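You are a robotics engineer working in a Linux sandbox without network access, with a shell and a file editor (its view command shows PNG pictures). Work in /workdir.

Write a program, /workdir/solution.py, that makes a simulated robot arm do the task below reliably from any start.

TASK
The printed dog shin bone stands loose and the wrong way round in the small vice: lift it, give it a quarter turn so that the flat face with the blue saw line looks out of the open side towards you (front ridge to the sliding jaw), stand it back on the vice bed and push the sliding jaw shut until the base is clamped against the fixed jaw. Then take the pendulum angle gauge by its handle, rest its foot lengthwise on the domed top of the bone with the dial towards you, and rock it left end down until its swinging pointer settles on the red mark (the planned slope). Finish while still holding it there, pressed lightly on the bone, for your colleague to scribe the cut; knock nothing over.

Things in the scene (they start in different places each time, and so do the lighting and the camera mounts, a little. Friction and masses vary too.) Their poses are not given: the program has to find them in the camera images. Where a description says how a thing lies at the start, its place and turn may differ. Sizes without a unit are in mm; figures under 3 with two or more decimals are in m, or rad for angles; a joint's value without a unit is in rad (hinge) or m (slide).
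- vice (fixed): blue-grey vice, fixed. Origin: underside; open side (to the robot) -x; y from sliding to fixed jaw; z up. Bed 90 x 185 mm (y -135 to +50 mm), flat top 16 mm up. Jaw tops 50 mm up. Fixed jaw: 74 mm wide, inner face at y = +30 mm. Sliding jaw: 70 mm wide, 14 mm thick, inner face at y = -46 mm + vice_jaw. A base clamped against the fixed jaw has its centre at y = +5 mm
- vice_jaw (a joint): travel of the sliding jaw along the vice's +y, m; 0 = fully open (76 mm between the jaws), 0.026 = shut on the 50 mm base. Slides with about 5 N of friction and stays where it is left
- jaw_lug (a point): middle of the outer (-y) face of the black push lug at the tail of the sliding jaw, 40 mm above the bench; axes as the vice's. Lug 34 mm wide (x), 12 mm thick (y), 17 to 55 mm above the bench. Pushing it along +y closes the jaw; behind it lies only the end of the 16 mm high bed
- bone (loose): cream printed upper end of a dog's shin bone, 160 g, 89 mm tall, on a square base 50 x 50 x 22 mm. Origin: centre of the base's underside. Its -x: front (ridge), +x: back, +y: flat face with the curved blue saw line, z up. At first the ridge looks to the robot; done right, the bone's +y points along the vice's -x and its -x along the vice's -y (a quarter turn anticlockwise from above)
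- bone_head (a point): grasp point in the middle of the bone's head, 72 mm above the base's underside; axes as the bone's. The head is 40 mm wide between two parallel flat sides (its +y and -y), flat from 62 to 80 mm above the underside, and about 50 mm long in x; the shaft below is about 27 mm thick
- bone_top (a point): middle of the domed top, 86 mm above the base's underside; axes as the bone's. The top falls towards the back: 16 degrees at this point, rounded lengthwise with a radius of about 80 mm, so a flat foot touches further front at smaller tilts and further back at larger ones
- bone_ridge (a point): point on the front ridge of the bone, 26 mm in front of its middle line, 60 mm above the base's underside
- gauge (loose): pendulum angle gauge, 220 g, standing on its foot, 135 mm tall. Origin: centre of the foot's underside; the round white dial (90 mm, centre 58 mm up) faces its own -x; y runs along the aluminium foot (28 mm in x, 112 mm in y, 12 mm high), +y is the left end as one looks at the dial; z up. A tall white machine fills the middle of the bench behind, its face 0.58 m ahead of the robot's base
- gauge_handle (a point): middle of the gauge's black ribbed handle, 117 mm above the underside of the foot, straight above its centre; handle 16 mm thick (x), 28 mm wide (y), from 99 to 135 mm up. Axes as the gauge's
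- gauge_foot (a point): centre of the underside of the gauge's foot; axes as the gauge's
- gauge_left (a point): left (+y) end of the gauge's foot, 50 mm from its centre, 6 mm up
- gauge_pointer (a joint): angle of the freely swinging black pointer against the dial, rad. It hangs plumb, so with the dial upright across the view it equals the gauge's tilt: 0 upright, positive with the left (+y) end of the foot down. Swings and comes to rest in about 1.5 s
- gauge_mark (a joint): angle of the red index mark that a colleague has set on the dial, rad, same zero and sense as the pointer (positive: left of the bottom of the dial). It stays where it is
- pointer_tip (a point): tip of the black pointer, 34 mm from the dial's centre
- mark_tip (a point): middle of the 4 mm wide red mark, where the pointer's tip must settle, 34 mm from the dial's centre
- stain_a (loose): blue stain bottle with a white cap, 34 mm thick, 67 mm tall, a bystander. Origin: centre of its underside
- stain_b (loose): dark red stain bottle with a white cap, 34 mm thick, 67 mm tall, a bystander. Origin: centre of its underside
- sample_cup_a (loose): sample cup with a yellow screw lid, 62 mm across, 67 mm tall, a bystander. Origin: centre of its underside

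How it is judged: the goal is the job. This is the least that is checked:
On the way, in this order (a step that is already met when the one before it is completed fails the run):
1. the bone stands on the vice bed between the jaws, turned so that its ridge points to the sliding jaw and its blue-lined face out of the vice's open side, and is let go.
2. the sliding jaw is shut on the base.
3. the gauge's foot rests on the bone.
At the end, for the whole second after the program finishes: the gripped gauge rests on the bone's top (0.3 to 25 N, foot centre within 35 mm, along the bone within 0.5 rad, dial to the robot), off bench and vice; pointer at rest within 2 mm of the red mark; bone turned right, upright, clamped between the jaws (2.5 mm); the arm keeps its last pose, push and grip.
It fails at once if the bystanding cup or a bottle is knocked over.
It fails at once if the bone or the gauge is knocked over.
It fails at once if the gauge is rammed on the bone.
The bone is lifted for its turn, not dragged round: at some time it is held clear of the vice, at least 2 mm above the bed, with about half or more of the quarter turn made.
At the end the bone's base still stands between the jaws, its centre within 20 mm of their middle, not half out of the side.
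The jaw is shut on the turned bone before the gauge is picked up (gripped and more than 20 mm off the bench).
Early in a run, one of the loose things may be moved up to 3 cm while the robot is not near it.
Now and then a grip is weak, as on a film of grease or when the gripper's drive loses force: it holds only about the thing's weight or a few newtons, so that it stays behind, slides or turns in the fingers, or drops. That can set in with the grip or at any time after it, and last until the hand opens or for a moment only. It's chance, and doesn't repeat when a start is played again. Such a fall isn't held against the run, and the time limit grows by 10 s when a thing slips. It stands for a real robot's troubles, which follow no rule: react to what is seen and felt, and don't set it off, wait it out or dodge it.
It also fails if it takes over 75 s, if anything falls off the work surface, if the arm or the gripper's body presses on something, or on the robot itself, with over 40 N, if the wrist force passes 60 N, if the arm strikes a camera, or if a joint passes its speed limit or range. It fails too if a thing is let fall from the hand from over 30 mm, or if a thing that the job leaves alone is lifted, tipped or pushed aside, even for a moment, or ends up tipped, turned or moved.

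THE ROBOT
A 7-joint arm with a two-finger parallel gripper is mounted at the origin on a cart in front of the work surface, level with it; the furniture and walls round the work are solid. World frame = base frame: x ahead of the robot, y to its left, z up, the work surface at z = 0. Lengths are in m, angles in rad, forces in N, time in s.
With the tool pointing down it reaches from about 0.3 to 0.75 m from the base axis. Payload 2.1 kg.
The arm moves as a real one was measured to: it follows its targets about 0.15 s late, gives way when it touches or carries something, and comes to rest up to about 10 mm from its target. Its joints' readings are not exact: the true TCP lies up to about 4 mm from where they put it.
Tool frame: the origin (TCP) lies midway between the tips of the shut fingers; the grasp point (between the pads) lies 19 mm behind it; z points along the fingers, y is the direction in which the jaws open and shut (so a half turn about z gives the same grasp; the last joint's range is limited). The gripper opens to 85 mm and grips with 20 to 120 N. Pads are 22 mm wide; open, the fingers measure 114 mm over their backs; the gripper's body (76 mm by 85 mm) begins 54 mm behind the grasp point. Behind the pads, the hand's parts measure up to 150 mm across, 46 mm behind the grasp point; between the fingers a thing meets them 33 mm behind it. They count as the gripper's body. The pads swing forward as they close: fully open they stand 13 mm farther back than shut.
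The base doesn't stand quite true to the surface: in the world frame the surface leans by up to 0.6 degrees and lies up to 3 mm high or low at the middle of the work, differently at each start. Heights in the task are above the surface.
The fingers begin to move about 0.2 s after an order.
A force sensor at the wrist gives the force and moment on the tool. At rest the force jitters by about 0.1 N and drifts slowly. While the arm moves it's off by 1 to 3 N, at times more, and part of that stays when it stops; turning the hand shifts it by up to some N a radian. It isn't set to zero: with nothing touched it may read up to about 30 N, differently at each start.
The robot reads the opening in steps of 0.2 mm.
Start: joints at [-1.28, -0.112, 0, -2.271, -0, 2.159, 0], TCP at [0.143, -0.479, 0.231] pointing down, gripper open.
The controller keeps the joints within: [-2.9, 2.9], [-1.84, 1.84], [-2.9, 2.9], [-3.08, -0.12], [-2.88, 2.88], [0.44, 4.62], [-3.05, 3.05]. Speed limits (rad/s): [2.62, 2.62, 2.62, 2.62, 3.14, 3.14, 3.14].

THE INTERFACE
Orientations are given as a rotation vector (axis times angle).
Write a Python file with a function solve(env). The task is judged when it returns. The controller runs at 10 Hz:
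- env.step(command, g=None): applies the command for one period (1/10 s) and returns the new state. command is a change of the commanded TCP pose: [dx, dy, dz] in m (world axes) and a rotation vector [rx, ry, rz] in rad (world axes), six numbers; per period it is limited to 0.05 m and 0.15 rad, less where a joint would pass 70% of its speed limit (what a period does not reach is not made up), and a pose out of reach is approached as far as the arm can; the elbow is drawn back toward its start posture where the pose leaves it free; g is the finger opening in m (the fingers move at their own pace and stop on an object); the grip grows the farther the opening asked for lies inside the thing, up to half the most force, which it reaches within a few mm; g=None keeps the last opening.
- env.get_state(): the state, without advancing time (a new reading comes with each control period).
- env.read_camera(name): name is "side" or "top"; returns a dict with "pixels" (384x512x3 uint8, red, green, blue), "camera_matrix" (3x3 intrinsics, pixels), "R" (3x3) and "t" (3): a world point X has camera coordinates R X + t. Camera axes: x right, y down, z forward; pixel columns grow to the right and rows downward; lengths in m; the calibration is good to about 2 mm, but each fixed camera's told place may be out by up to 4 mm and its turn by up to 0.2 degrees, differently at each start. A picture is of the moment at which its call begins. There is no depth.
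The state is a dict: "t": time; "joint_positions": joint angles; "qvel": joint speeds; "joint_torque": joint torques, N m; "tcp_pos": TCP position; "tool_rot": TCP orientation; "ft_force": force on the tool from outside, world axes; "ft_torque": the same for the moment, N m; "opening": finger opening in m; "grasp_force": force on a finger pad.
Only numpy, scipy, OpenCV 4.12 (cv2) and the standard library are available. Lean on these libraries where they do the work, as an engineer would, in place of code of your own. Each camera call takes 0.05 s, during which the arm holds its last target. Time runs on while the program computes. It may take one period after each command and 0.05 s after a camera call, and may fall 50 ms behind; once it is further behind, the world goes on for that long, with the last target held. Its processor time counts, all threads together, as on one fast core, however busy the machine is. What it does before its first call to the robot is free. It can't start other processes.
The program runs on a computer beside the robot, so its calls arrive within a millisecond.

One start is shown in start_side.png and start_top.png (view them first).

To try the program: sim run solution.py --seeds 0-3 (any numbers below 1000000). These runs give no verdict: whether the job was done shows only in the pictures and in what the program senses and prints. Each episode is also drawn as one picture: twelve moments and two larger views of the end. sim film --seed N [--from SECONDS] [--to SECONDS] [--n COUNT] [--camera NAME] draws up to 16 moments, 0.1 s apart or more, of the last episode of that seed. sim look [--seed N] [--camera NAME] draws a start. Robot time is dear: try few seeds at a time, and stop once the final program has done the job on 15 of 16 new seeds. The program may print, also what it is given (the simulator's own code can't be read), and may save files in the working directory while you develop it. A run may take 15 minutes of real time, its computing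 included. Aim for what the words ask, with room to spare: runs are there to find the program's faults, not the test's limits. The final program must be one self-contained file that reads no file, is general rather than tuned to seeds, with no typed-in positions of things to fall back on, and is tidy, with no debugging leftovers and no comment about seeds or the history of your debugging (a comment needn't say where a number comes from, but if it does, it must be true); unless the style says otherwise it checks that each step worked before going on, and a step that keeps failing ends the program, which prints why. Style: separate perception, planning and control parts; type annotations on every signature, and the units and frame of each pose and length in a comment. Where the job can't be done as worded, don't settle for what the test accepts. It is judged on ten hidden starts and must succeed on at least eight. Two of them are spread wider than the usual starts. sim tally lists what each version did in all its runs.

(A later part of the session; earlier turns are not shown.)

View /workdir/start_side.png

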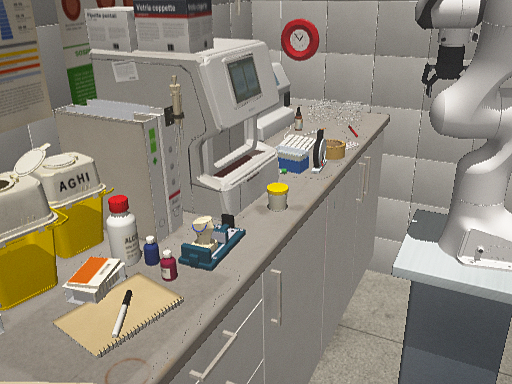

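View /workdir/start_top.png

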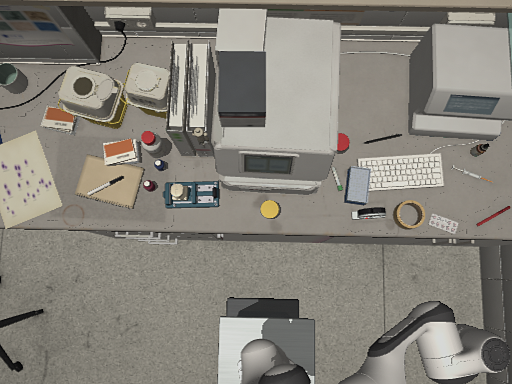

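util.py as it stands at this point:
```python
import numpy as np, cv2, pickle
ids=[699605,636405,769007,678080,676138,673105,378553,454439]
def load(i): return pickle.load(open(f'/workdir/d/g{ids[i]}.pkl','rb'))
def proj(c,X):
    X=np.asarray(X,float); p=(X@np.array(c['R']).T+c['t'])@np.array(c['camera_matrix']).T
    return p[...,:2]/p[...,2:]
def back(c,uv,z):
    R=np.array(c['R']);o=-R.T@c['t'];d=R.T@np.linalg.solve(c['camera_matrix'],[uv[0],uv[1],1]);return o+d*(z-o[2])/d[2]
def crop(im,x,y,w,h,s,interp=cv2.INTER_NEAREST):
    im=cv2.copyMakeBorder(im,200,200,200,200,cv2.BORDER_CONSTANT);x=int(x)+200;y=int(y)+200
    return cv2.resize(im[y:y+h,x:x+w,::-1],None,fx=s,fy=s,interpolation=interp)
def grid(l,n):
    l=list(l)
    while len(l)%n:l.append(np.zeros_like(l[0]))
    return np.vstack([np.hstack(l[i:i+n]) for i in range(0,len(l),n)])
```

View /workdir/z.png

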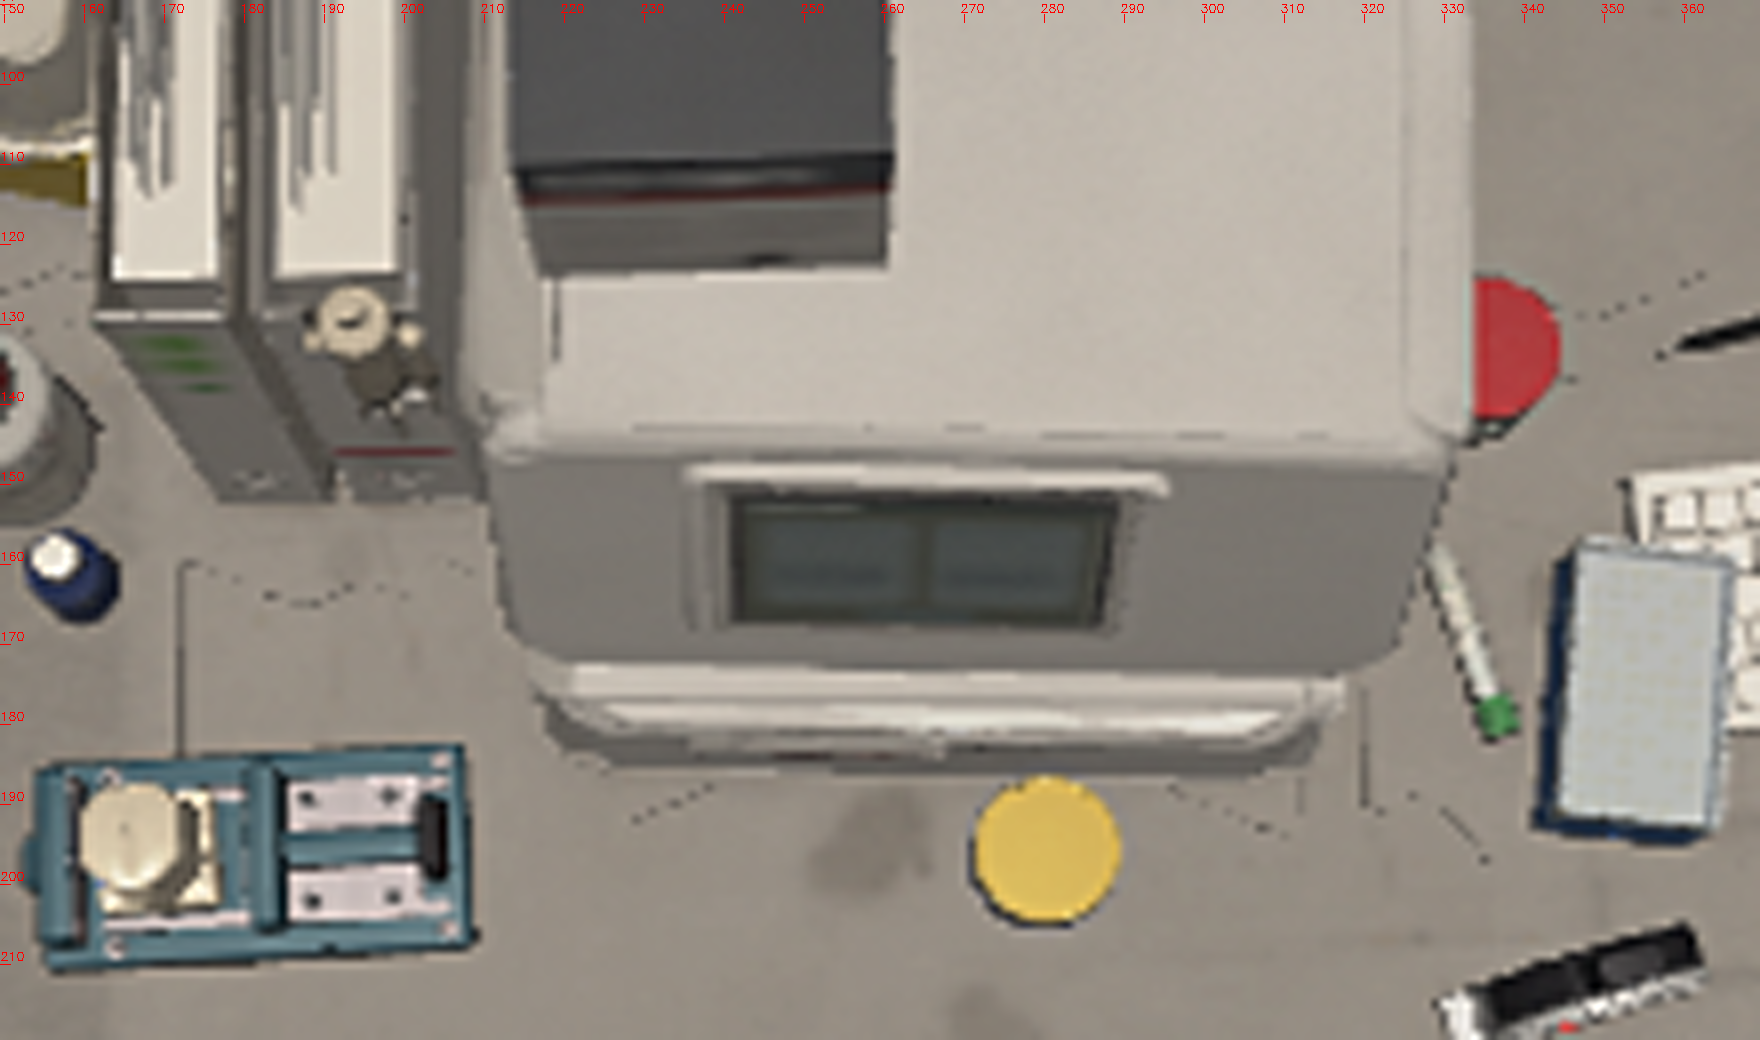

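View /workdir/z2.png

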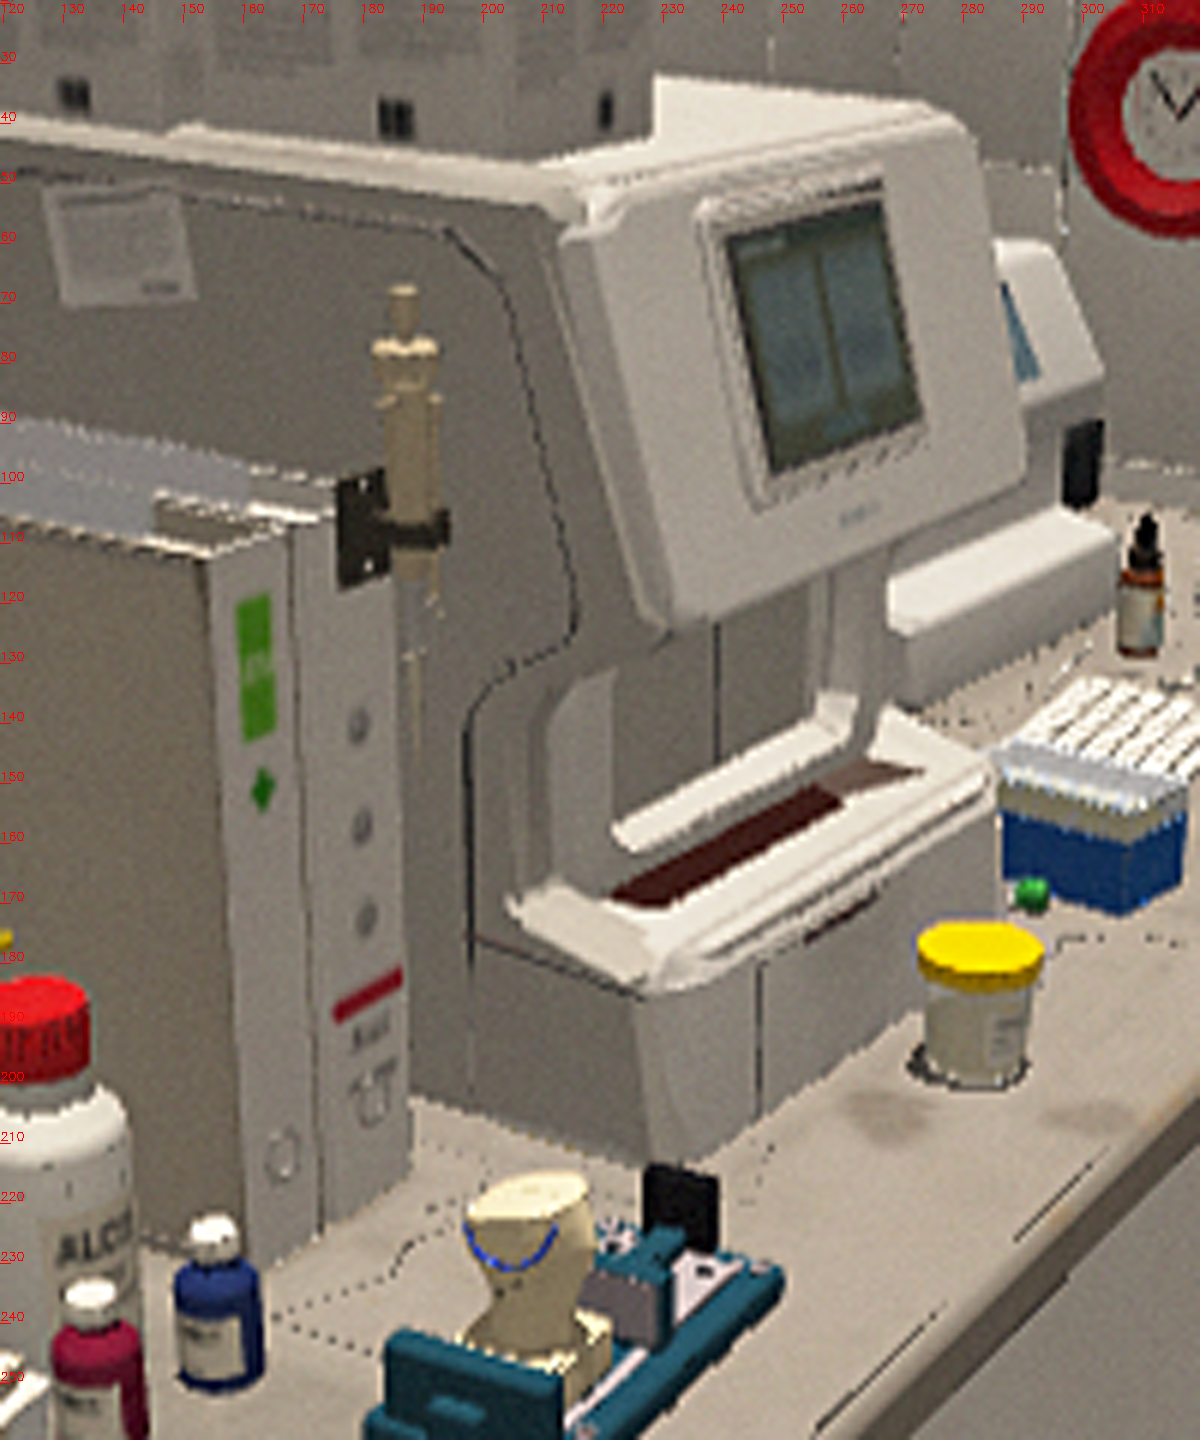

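```bash
cd /workdir; cat >> util.py <<'E'
def tri(d,ut,us):
    A=[];b=[]
    for c,uv in((d['top'],ut),(d['side'],us)):
        R=np.array(c['R']);o=-R.T@c['t'];v=R.T@np.linalg.solve(c['camera_matrix'],[uv[0],uv[1],1]);v/=np.linalg.norm(v)
        M=np.eye(3)-np.outer(v,v);A.append(M);b.append(M@o)
    x,r,*_=np.linalg.lstsq(np.vstack(A),np.hstack(b),rcond=None);return x.round(4),np.sqrt(r).round(4)
E
python3 -c "
from util import *
d=load(3)
print('tray L corner',tri(d,(216.5,176.5),(226,185.5)))
print('tray R',tri(d,(317,177),(285,147)))
print('screen low L',tri(d,(213,168),(229,124.5)), tri(d,(221,172.5),(238,122)))
print('screen low R',tri(d,(323,171),(290,100)))
print('screen top L',tri(d,(212,146),(217,58)))
print('pipette',tri(d,(193,129),(187,68)))
print('binder',tri(d,(161,129),(154,113)))
for p in[(228,214),(234,214),(246,206),(187,203),(187,214),(160,232),(286,174)]:print(p,back(d['side'],p,0).round(4))
for p in[(218,180),(226,185.5),(270,186.5),(310,186),(314,182),(177,152),(207,151),(260,226)]:print(p,back(d['top'],p,0).round(4))
"
```

```text
tray L corner (array([0.5942, 0.1632, 0.1042]), array([0.0028]))
tray R (array([ 0.5848, -0.1659,  0.1135]), array([0.0004]))
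screen low L (array([0.5884, 0.1607, 0.2703]), array([0.0004])) (array([0.5751, 0.1376, 0.2728]), array([0.0012]))
screen low R (array([ 0.5753, -0.1635,  0.2657]), array([0.001]))
screen top L (array([0.621 , 0.1534, 0.4265]), array([0.0057]))
pipette (array([0.6727, 0.2058, 0.4056]), array([0.0041]))
binder (array([0.6969, 0.3078, 0.3173]), array([0.0013]))
(228, 214) [0.6131 0.1278 0.    ]
(234, 214) [0.5988 0.1192 0.    ]
(246, 206) [0.5952 0.0591 0.    ]
(187, 203) [0.7512 0.1308 0.    ]
(187, 214) [0.7101 0.1863 0.    ]
(160, 232) [0.7096 0.3026 0.    ]
(286, 174) [ 0.6004 -0.2163  0.    ]
(218, 180) [0.5983 0.1644 0.    ]
(226, 185.5) [0.5785 0.1365 0.    ]
(270, 186.5) [ 0.5728 -0.0169  0.    ]
(310, 186) [ 0.5727 -0.1563  0.    ]
(314, 182) [ 0.5866 -0.1707  0.    ]
(177, 152) [0.7005 0.3089 0.    ]
(207, 151) [0.7026 0.2029 0.    ]
(260, 226) [0.4356 0.0202 0.    ]
```

```bash
cd /workdir; python3 -c "
from util import *
d=load(3);c=d['top']
print(back(c,(354,209.5),.135),back(c,(335,215.5),.09),back(c,(361,208),.09),back(c,(166,193.5),.102))
print(back(c,(156,210),.008),back(c,(208,207.5),.008))
"
cat > ex1.py <<'E'
import numpy as np, pickle
from scipy.spatial.transform import Rotation as Ro
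def down(yaw): return Ro.from_euler('z',yaw)*Ro.from_euler('x',np.pi)
def solve(env):
    s=env.get_state();P=s['tcp_pos'].copy();R=Ro.from_rotvec(s['tool_rot']);log=[];pics=[]
    def step(p,r,g=None):
        nonlocal P,R,s
        s=env.step(np.r_[p-P,(r*R.inv()).as_rotvec()],g);P=np.array(p,float);R=r;log.append((P,R.as_rotvec(),s))
    def move(p,r,T,g=None,w=0):
        p0,r0=P.copy(),R;rv=(r*r0.inv()).as_rotvec();n=int(T*10)
        for i in range(1,n+1):
            u=i/n;u=u*u*(3-2*u);step(p0+u*(np.array(p)-p0),Ro.from_rotvec(u*rv)*r0,g)
        for i in range(w):step(P,R,g)
        print(round(s['t'],1),'err',((s['tcp_pos']-P)*1e3).round(1),(Ro.from_rotvec(s['tool_rot'])*R.inv()).as_rotvec().round(3),s['ft_force'].round(1),round(s['opening'],4),round(s['grasp_force'],1))
    def fix(p,n=8):
        for i in range(n): step(P+0.3*(np.array(p)-s['tcp_pos']),R)
        print('  fix',((s['tcp_pos']-p)*1e3).round(1))
    def pic(tag): pics.append((tag,s,env.read_camera('side'),env.read_camera('top')))
    try:
        G=np.array([GX,GY,0]);gy=GYAW
        move(G+[0,0,.2],down(gy),2,w=5);fix(G+[0,0,.2]);pic('hover')
        move(G+[0,0,.103],down(gy),1.2,w=3);fix(G+[0,0,.103]);pic('low')
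        move(P,R,1.2,g=0.0);pic('grip');Pg=P.copy()
        move(P+[0,0,.17],R,1.5,w=5);pic('lift')
        move([.42,.2,.3],down(0),2.2)
        move([.17,.6,.42],down(-1.25),3,w=15);pic('face')
        move(P,down(-1.25)*Ro.from_euler('y',-.35),1,w=15);pic('facetilt')
        move(P,down(-.6),1.2,w=10);pic('q')
        move(P,down(0.2),1.2,w=5);pic('edge')
        move(P,down(1.0),1.2,w=5);pic('back')
        move([.42,.2,.3],down(0),3)
        move(Pg+[0,0,.12],down(gy),2.5,w=3)
        move(Pg+[0,0,.001],down(gy),2,w=3)
        move(P,R,.8,g=.085)
        move(P+[0,0,.13],R,1)
        B=np.array([BX,BY,0]);by=BYAW
        move([.47,.3,.22],down(by),2.5)
        move(B+[0,0,.16],down(by),1,w=3);fix(B+[0,0,.16]);pic('bh')
        move(B+[0,0,.074],down(by),1.2,w=3);fix(B+[0,0,.074]);pic('bl')
        move(P,R,1.0,g=0.0);pic('bgrip')
        move(P+[0,0,.05],R,1,w=5);pic('blift')
        move(P+[0,0,.12],R,1)
        move([.17,.6,.5],down(-1.25+1.571),2.5,w=3);pic('b0')
        for a in(-.5,-1.25,1.1,1.89):
            move(P,down(a),2 if a==1.1 else 1,w=3);pic('b%.1f'%a)
    finally: pickle.dump((log,pics),open('/workdir/d/ex1.pkl','wb'))
E
```

```text
[ 0.47441466 -0.27705908  0.135     ] [ 0.46022255 -0.22373116  0.09      ] [ 0.48372015 -0.30970479  0.09      ] [0.53855828 0.32800698 0.102     ]
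[0.49489051 0.37826267 0.008     ] [0.50118737 0.19870184 0.008     ]
```

```bash
cd /workdir; sed -i 's/GX,GY/0.475,-0.277/; s/GYAW/0.27/; s/BX,BY/0.537,0.328/; s/BYAW/0.035/' ex1.py; sim run ex1.py --seeds 3; ls pics
```

```text
seed 3: ran (56.0 s)
  peaks (forces smoothed over 0.04 s; joint_speed as a share of its limit): {'wrist_N': 7.74, 'joint_speed': 0.47}
  printed:
    2.5 err [-2.9  4.4  0.5] [ 0.011 -0.003 -0.02 ] [ 2.6 -0.5 -0.1] 0.0853 0.0
      fix [ 0.8 -0.6 -0.7]
    4.9 err [-2.5  4.8  1.1] [ 0.024  0.011 -0.01 ] [2.4 0.3 0.3] 0.0853 0.0
      fix [-0.6 -0.   0.6]
    7.0 err [-4.   4.5  3.1] [ 0.011  0.009 -0.012] [2.3 0.9 2.7] 0.027 59.9
    9.1 err [ 1.7 -2.4 -5.4] [-0.013 -0.003 -0.012] [ 2.8  0.2 -2.4] 0.027 59.1
    11.4 err [-0.7 -9.4 -2.9] [-0.009 -0.025  0.027] [ 2.6  0.9 -3. ] 0.027 59.1
    15.9 err [ 3.4 -1.  -5.9] [-0.    -0.014 -0.004] [ 4.4 -0.3 -2.2] 0.027 59.1
    18.5 err [ 1.7 -4.7 -6.9] [-0.045  0.002 -0.007] [ 4.5  0.2 -1.9] 0.027 59.1
    20.8 err [-2.8 -2.5 -4.4] [ 0.01   0.013 -0.016] [ 3.3  0.1 -2.2] 0.027 59.1
    22.6 err [-2.5 -2.5 -4.3] [ 0.01   0.011 -0.018] [ 2.8 -0.  -1.9] 0.027 59.1
    24.4 err [-2.4 -2.4 -4.1] [ 0.01   0.011 -0.018] [ 2.3 -0.5 -2.2] 0.027 59.1
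    27.5 err [-6.7  1.6 -1.7] [-0.004  0.033  0.024] [ 3.1 -0.3 -2.9] 0.027 59.2
    30.3 err [-5.4  2.1 -2.6] [-0.008  0.014 -0.009] [ 2.8 -0.4 -2.4] 0.027 59.0
    32.6 err [-4.7  1.3  1.8] [-0.     0.024 -0.009] [ 1.3 -0.3  4.5] 0.027 60.0
    33.4 err [-3.3  3.3  0.7] [ 0.01   0.018 -0.009] [ 2.9 -0.2  0.4] 0.085 0.0
    34.4 err [ 6.1  1.1 -8.3] [ 0.005 -0.027  0.009] [ 2.2 -0.6  0.5] 0.085 0.0
    36.9 err [-6.8 -6.1  0.6] [0.014 0.001 0.019] [2.7 0.5 0.9] 0.085 0.0
    38.2 err [-6.1 -2.4 -0.1] [0.007 0.018 0.007] [ 3.  -0.5  0.7] 0.085 0.0
      fix [ 1.6 -0.3 -0.8]
    40.6 err [-3.3 -5.1  1. ] [-0.019  0.015  0.005] [ 2.8 -0.3  0.3] 0.085 0.0
      fix [0.1 0.1 0.3]
    42.5 err [-4.4 -5.6  2.9] [-0.015  0.007 -0.006] [ 2.4 -0.6  2.2] 0.0388 60.6
    44.1 err [ 3.3 -1.1 -5.3] [-0.004 -0.014 -0.009] [ 2.7  0.1 -1.6] 0.0388 60.3
    45.2 err [ 4.3 -1.3 -9.9] [-0.005 -0.021 -0.011] [ 3.6 -0.3 -0.5] 0.0388 60.4
    48.0 err [-0.7 -2.2 -4.2] [0.008 0.009 0.01 ] [ 3.1 -0.  -2.1] 0.0388 60.4
    49.4 err [ 3.6 -2.9 -3.7] [-0.002 -0.013  0.021] [ 3.6  0.2 -0.8] 0.0388 60.5
    50.8 err [ 3.  -2.9 -3.8] [-0.001 -0.01   0.021] [ 4.2  0.2 -1.3] 0.0388 60.5
    53.2 err [-2.4 -1.5 -2.9] [ 0.004  0.006 -0.156] [ 2.6 -0.8 -1.8] 0.0388 60.3
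    54.6 err [-2.6 -1.4 -2.8] [ 0.005  0.007 -0.157] [ 2.8 -1.6 -1. ] 0.0388 60.3
seed 3 drawn, picture: /workdir/pics/film_9_3.png
1 run
film_9_3.png
```

```bash
cd /workdir; cat > a3.py <<'E'
from util import *
log,pics=pickle.load(open('d/ex1.pkl','rb'))
L=[];M=[]
for tag,s,c,t in pics:
    if tag in('face','facetilt','q','edge','back'):
        p=proj(c,s['tcp_pos']+[0,0,-.035]);L.append(crop(c['pixels'],p[0]-55,p[1]-60,110,125,6,cv2.INTER_CUBIC))
    if tag in('b0','b-0.5','b-1.2','b1.1','b1.9','blift'):
        p=proj(c,s['tcp_pos']+[0,0,0]);M.append(crop(c['pixels'],p[0]-55,p[1]-65,110,125,6,cv2.INTER_CUBIC))
cv2.imwrite('z.png',grid(L,3));cv2.imwrite('z2.png',grid(M,3))
E
python3 a3.py
```

View /workdir/pics/film_9_3.png

View /workdir/z.png

View /workdir/z2.png

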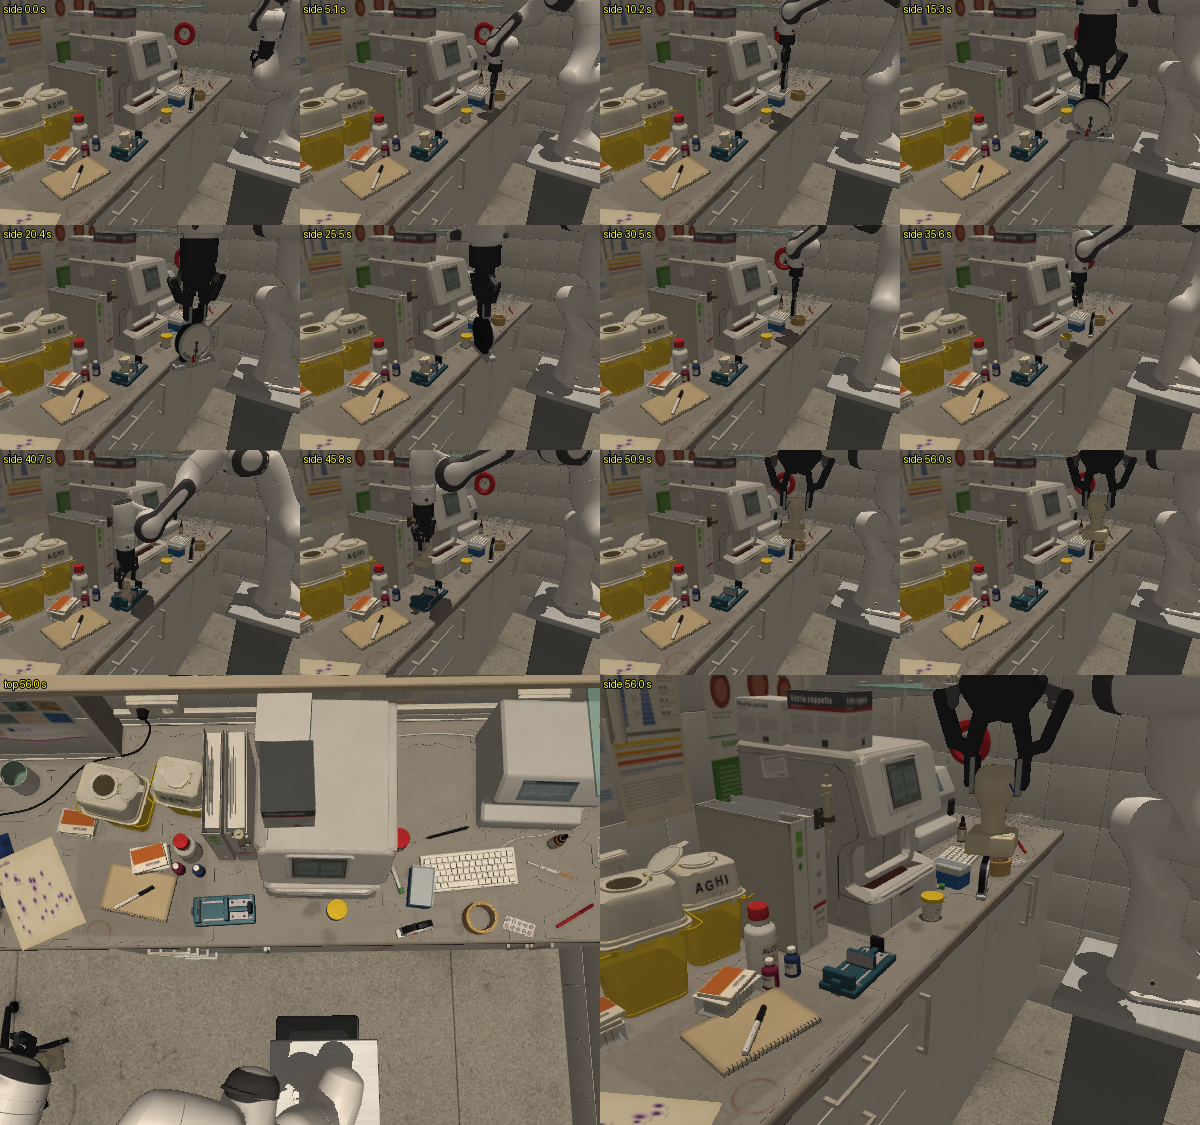

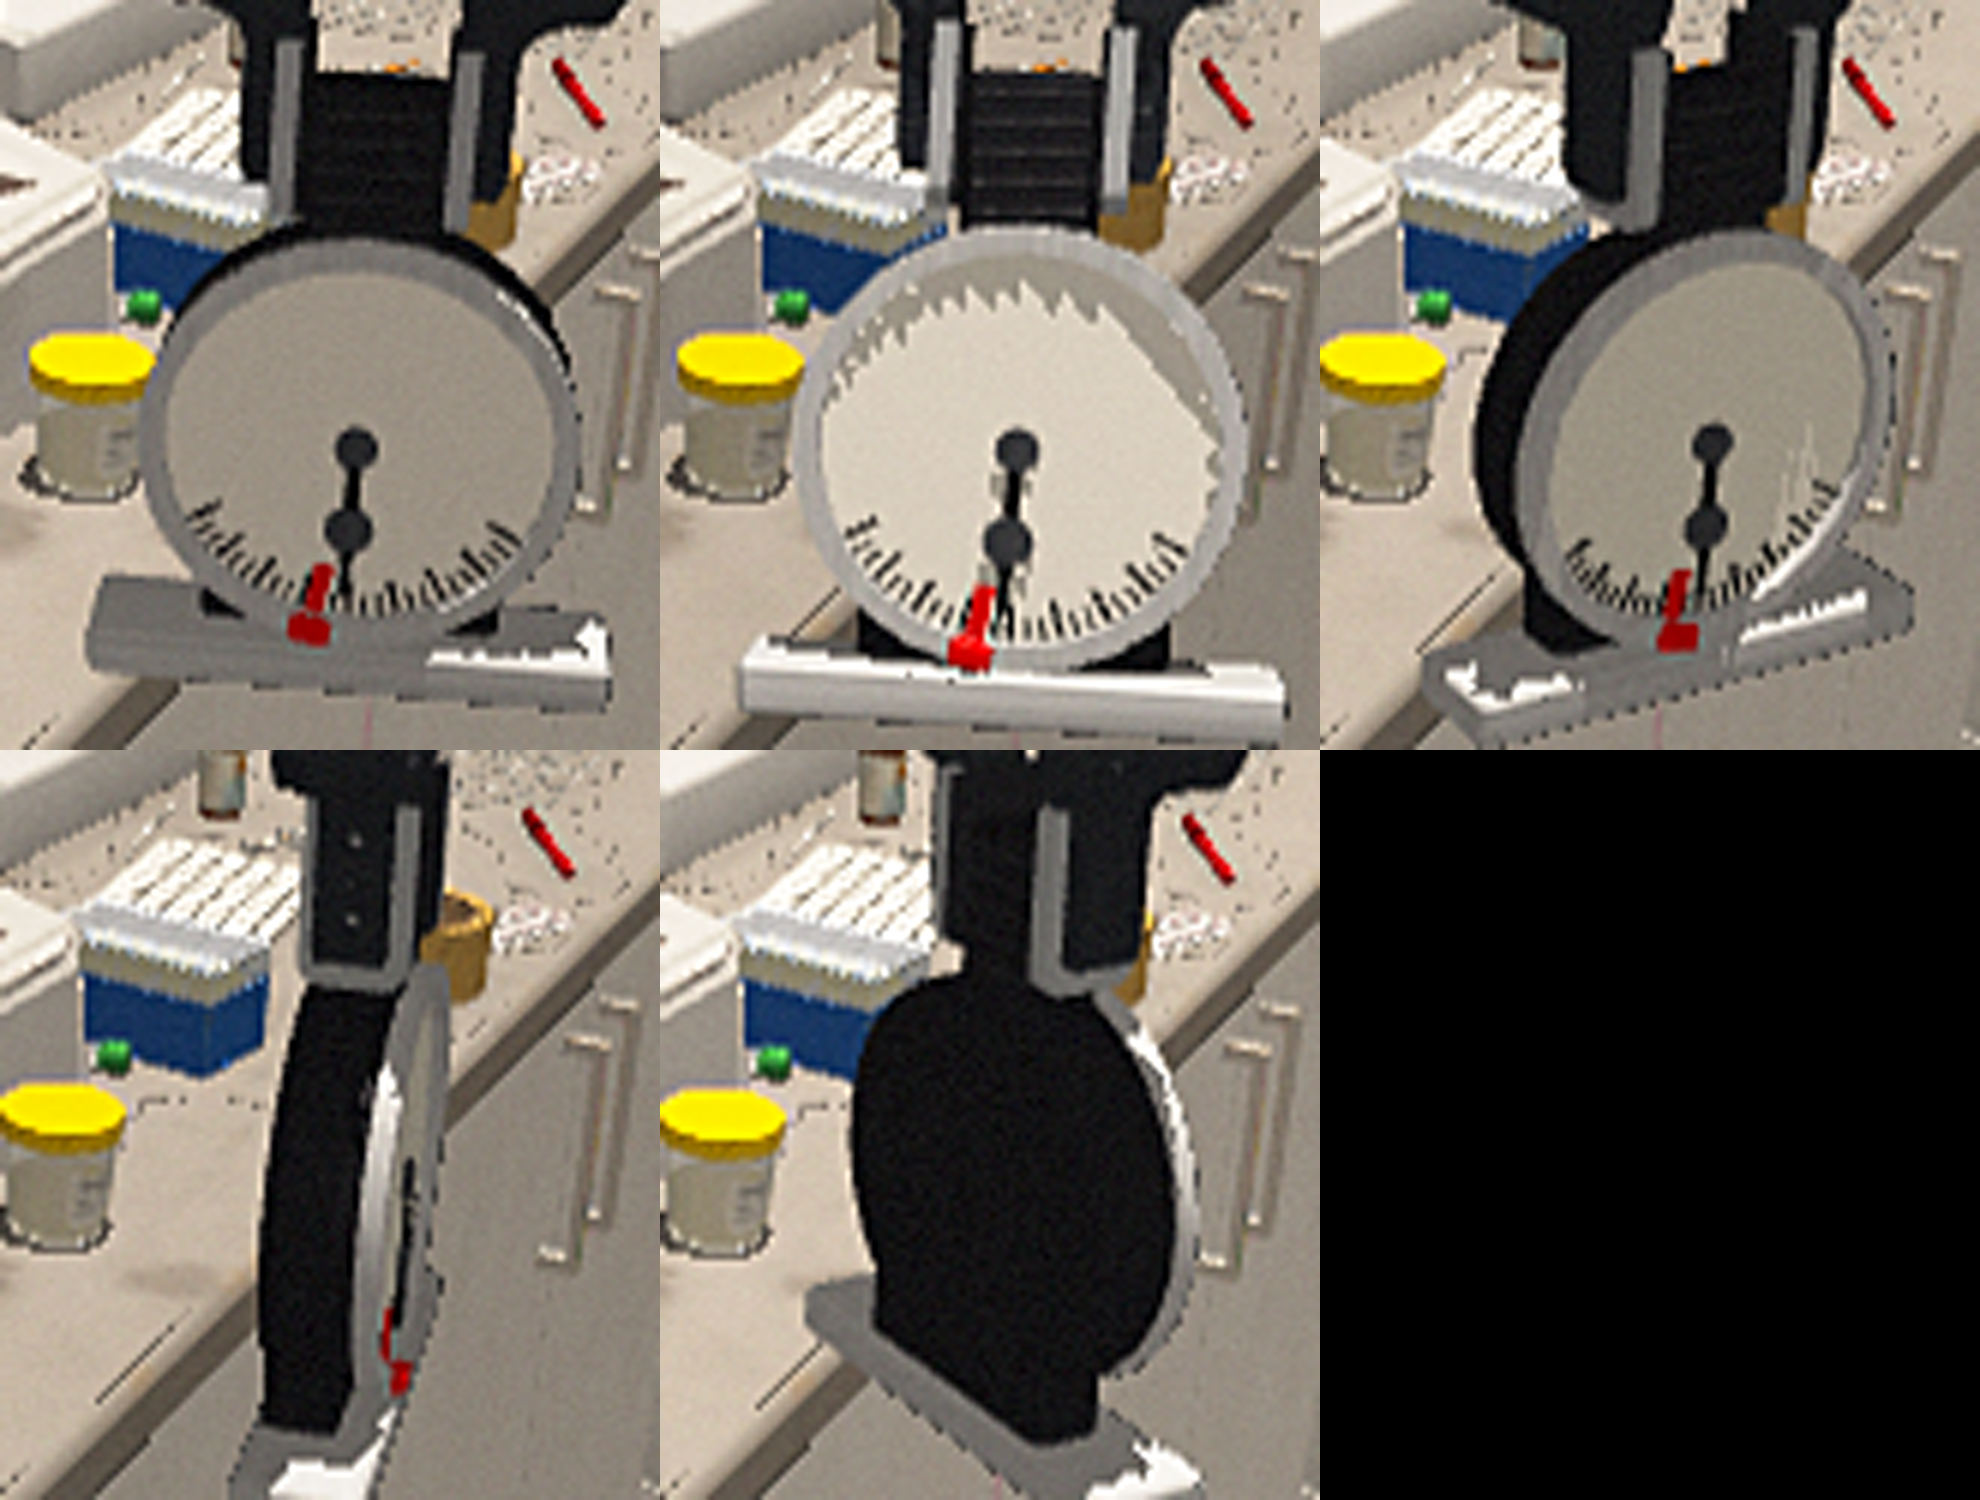

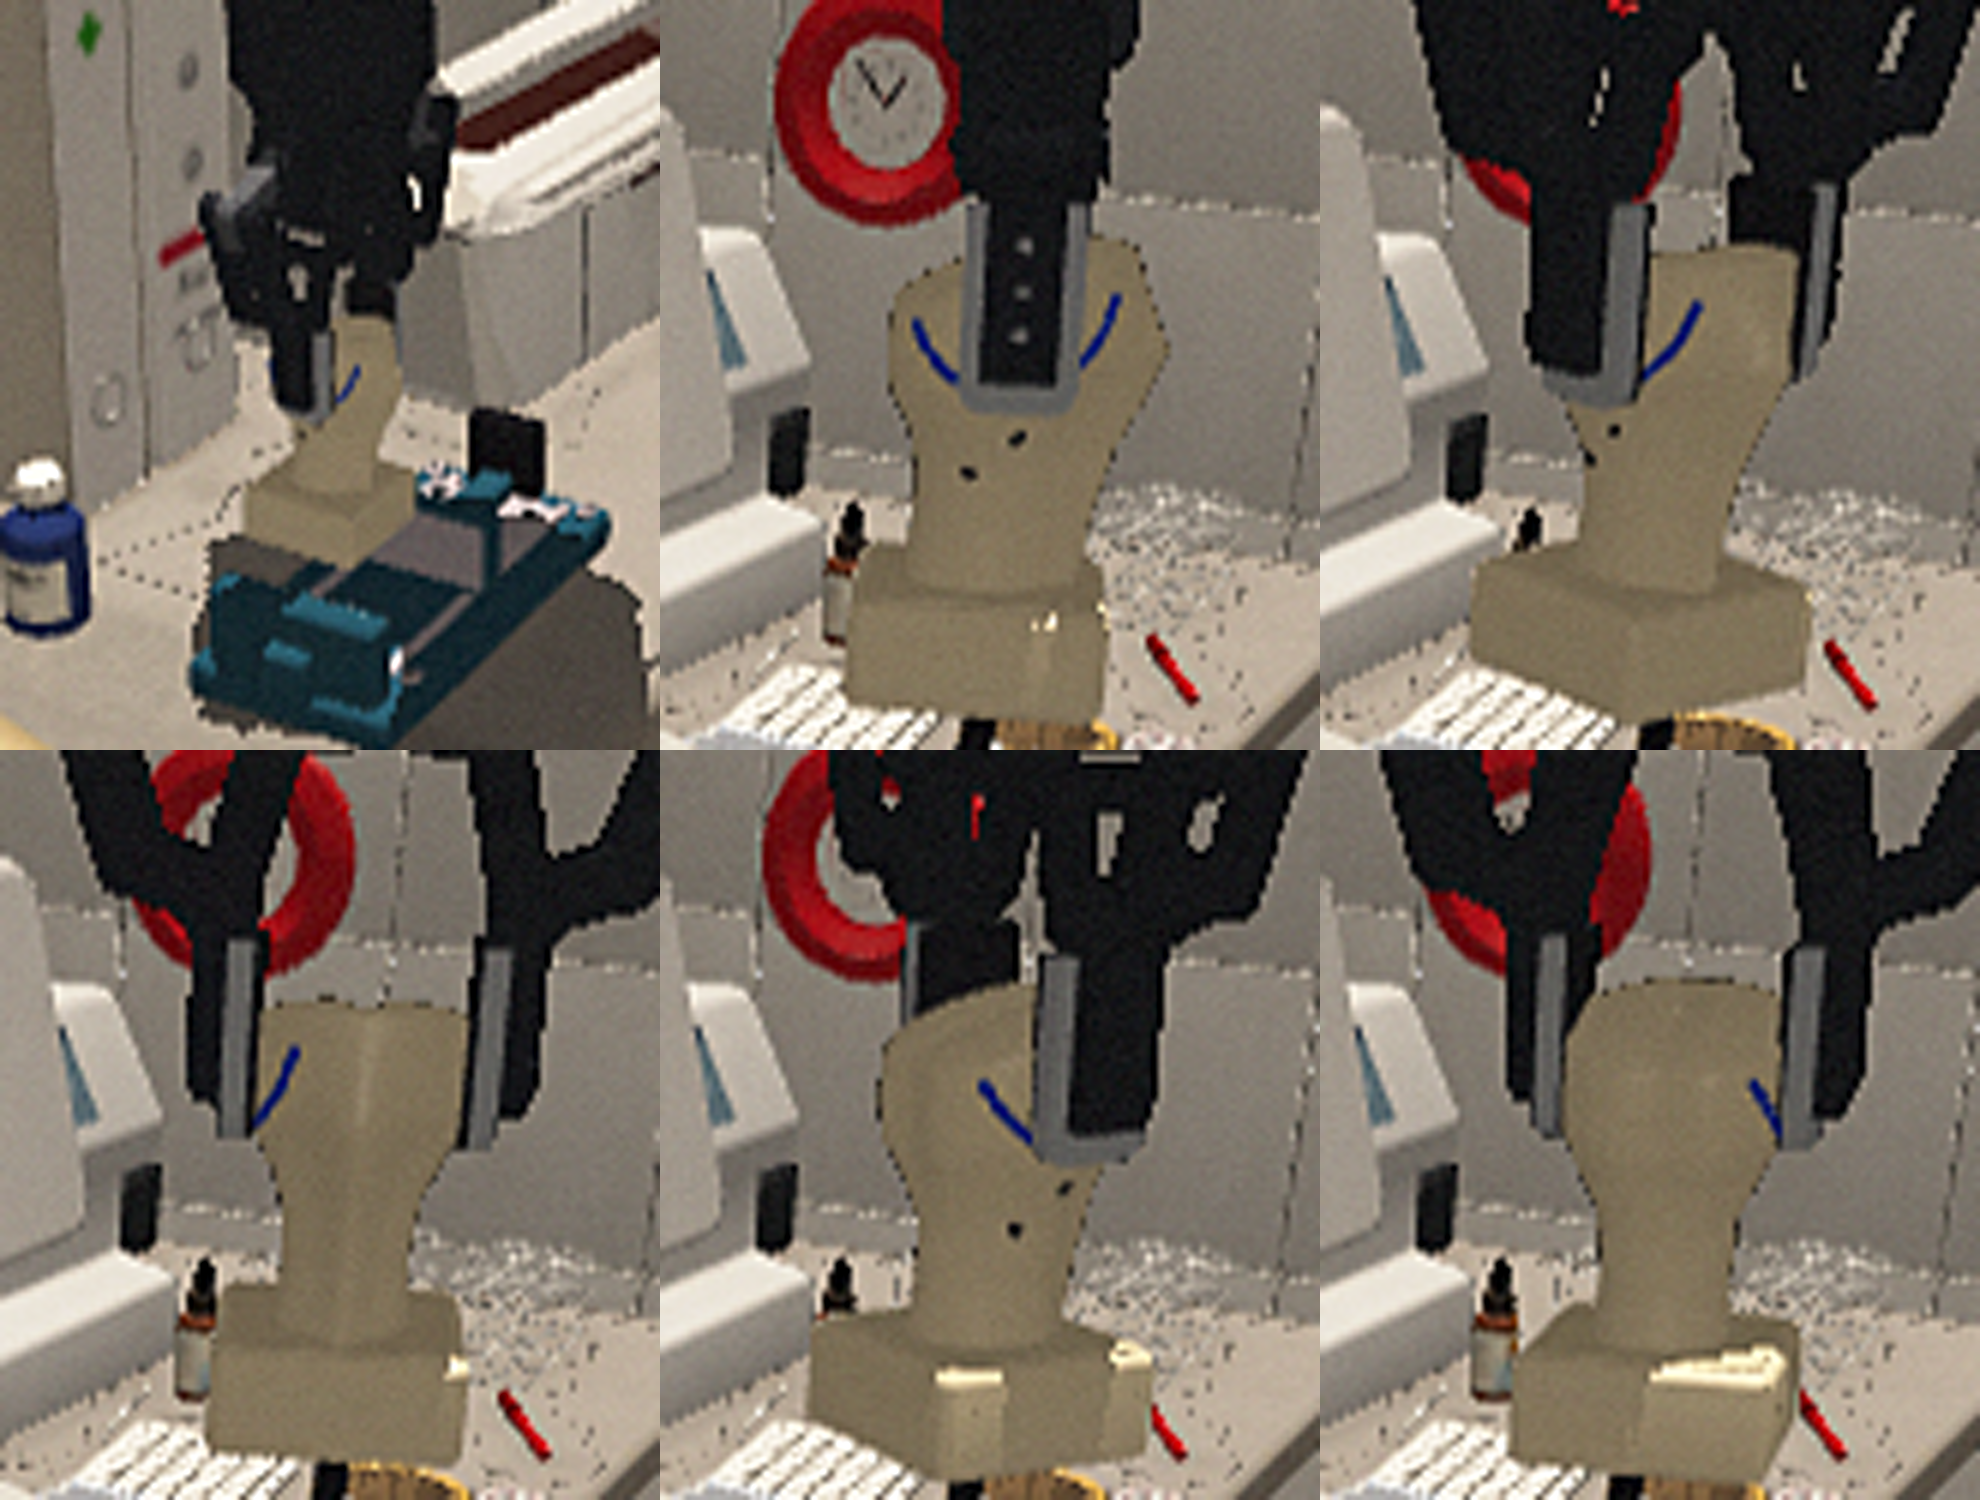

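```bash
cd /workdir; python3 -c "import matplotlib" ; cat >> util.py <<'E'
def plot(t,series,fn,W=1900,H=190):
    rows=[]
    for name,Y in series:
        Y=np.array(Y,float).reshape(len(t),-1);im=np.full((H,W,3),255,np.uint8);lo,hi=Y.min(),Y.max()+1e-9
        fx=lambda x:(np.array(x)-t[0])/(t[-1]-t[0])*(W-60)+55;fy=lambda y:H-8-(np.array(y)-lo)/(hi-lo)*(H-20)
        for x in range(int(t[0])+1,int(t[-1])+1):
            cv2.line(im,(int(fx(x)),0),(int(fx(x)),H),(230,)*3)
            if x%2==0:cv2.putText(im,str(x),(int(fx(x)),H-1),0,.35,(0,0,0))
        for y in np.linspace(lo,hi,5):cv2.putText(im,'%.3g'%y,(0,int(fy(y))),0,.4,(0,0,0))
        cv2.line(im,(50,int(fy(0))),(W,int(fy(0))),(150,)*3)
        for k in range(Y.shape[1]):cv2.polylines(im,[np.c_[fx(t),fy(Y[:,k])].astype(np.int32)],False,[(0,0,255),(0,160,0),(255,0,0),(0,0,0)][k%4],1,cv2.LINE_AA)
        cv2.putText(im,name,(70,12),0,.5,(0,0,0));rows.append(im)
    cv2.imwrite(fn,np.vstack(rows))
E
cat > a4.py <<'E'
from util import *
from scipy.spatial.transform import Rotation as Ro
log,pics=pickle.load(open('d/ex1.pkl','rb'))
t=np.array([l[2]['t'] for l in log]);P=np.array([l[0] for l in log]);g=lambda k:np.array([l[2][k] for l in log])
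X=g('tcp_pos');RV=np.array([l[1] for l in log])
for a in(0,.3,.5,.7,1,1.5):
    i=np.arange(len(t));Pd=np.c_[[np.interp(i-a,i,P[:,k]) for k in range(3)]].T;print(a,np.std(X-Pd))
Pd=np.r_[P[:1],P[:-1]]
Rd=Ro.from_rotvec(np.r_[RV[:1],RV[:-1]])
plot(t,[('P',P),('err delayed 1',(X-Pd)*1e3),('rot err',np.clip((Ro.from_rotvec(g('tool_rot'))*Rd.inv()).as_rotvec(),-.06,.06)),('F',g('ft_force')),('T',g('ft_torque')),('open',g('opening')),('gf',g('grasp_force'))],'z.png')
print(np.c_[t,g('opening'),g('grasp_force')][55:70].round(4))
print(np.diff(t)[:70].round(3))
E
python3 a4.py
```

View /workdir/z.png

```text
0 0.011794489752686543
0.3 0.009672347364803434
0.5 0.0083015626451145
0.7 0.006990225856399027
1 0.0052328169728500995
1.5 0.003802872971886493
[[5.70000e+00 8.53000e-02 0.00000e+00]
 [5.90000e+00 8.53000e-02 0.00000e+00]
 [6.00000e+00 8.53000e-02 0.00000e+00]
 [6.10000e+00 7.32000e-02 0.00000e+00]
 [6.20000e+00 5.90000e-02 0.00000e+00]
 [6.30000e+00 4.40000e-02 0.00000e+00]
 [6.40000e+00 2.82000e-02 1.15342e+01]
 [6.50000e+00 2.70000e-02 5.92188e+01]
 [6.60000e+00 2.70000e-02 5.99141e+01]
 [6.70000e+00 2.70000e-02 5.99224e+01]
 [6.80000e+00 2.70000e-02 5.99160e+01]
 [6.90000e+00 2.70000e-02 5.99062e+01]
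 [7.00000e+00 2.70000e-02 5.99087e+01]
 [7.20000e+00 2.70000e-02 5.99262e+01]
 [7.30000e+00 2.70000e-02 5.95558e+01]]
[0.1 0.1 0.1 0.1 0.1 0.1 0.1 0.1 0.1 0.1 0.1 0.1 0.1 0.1 0.1 0.1 0.1 0.1
 0.1 0.1 0.1 0.1 0.1 0.1 0.1 0.1 0.1 0.1 0.1 0.1 0.1 0.1 0.2 0.1 0.1 0.1
 0.1 0.1 0.1 0.1 0.1 0.1 0.1 0.1 0.1 0.1 0.1 0.1 0.1 0.1 0.1 0.1 0.1 0.1
 0.1 0.2 0.1 0.1 0.1 0.1 0.1 0.1 0.1 0.1 0.1 0.1 0.1 0.2 0.1 0.1]
Traceback (most recent call last):
  File "<string>", line 1, in <module>
    import matplotlib
ModuleNotFoundError: No module named 'matplotlib'
```

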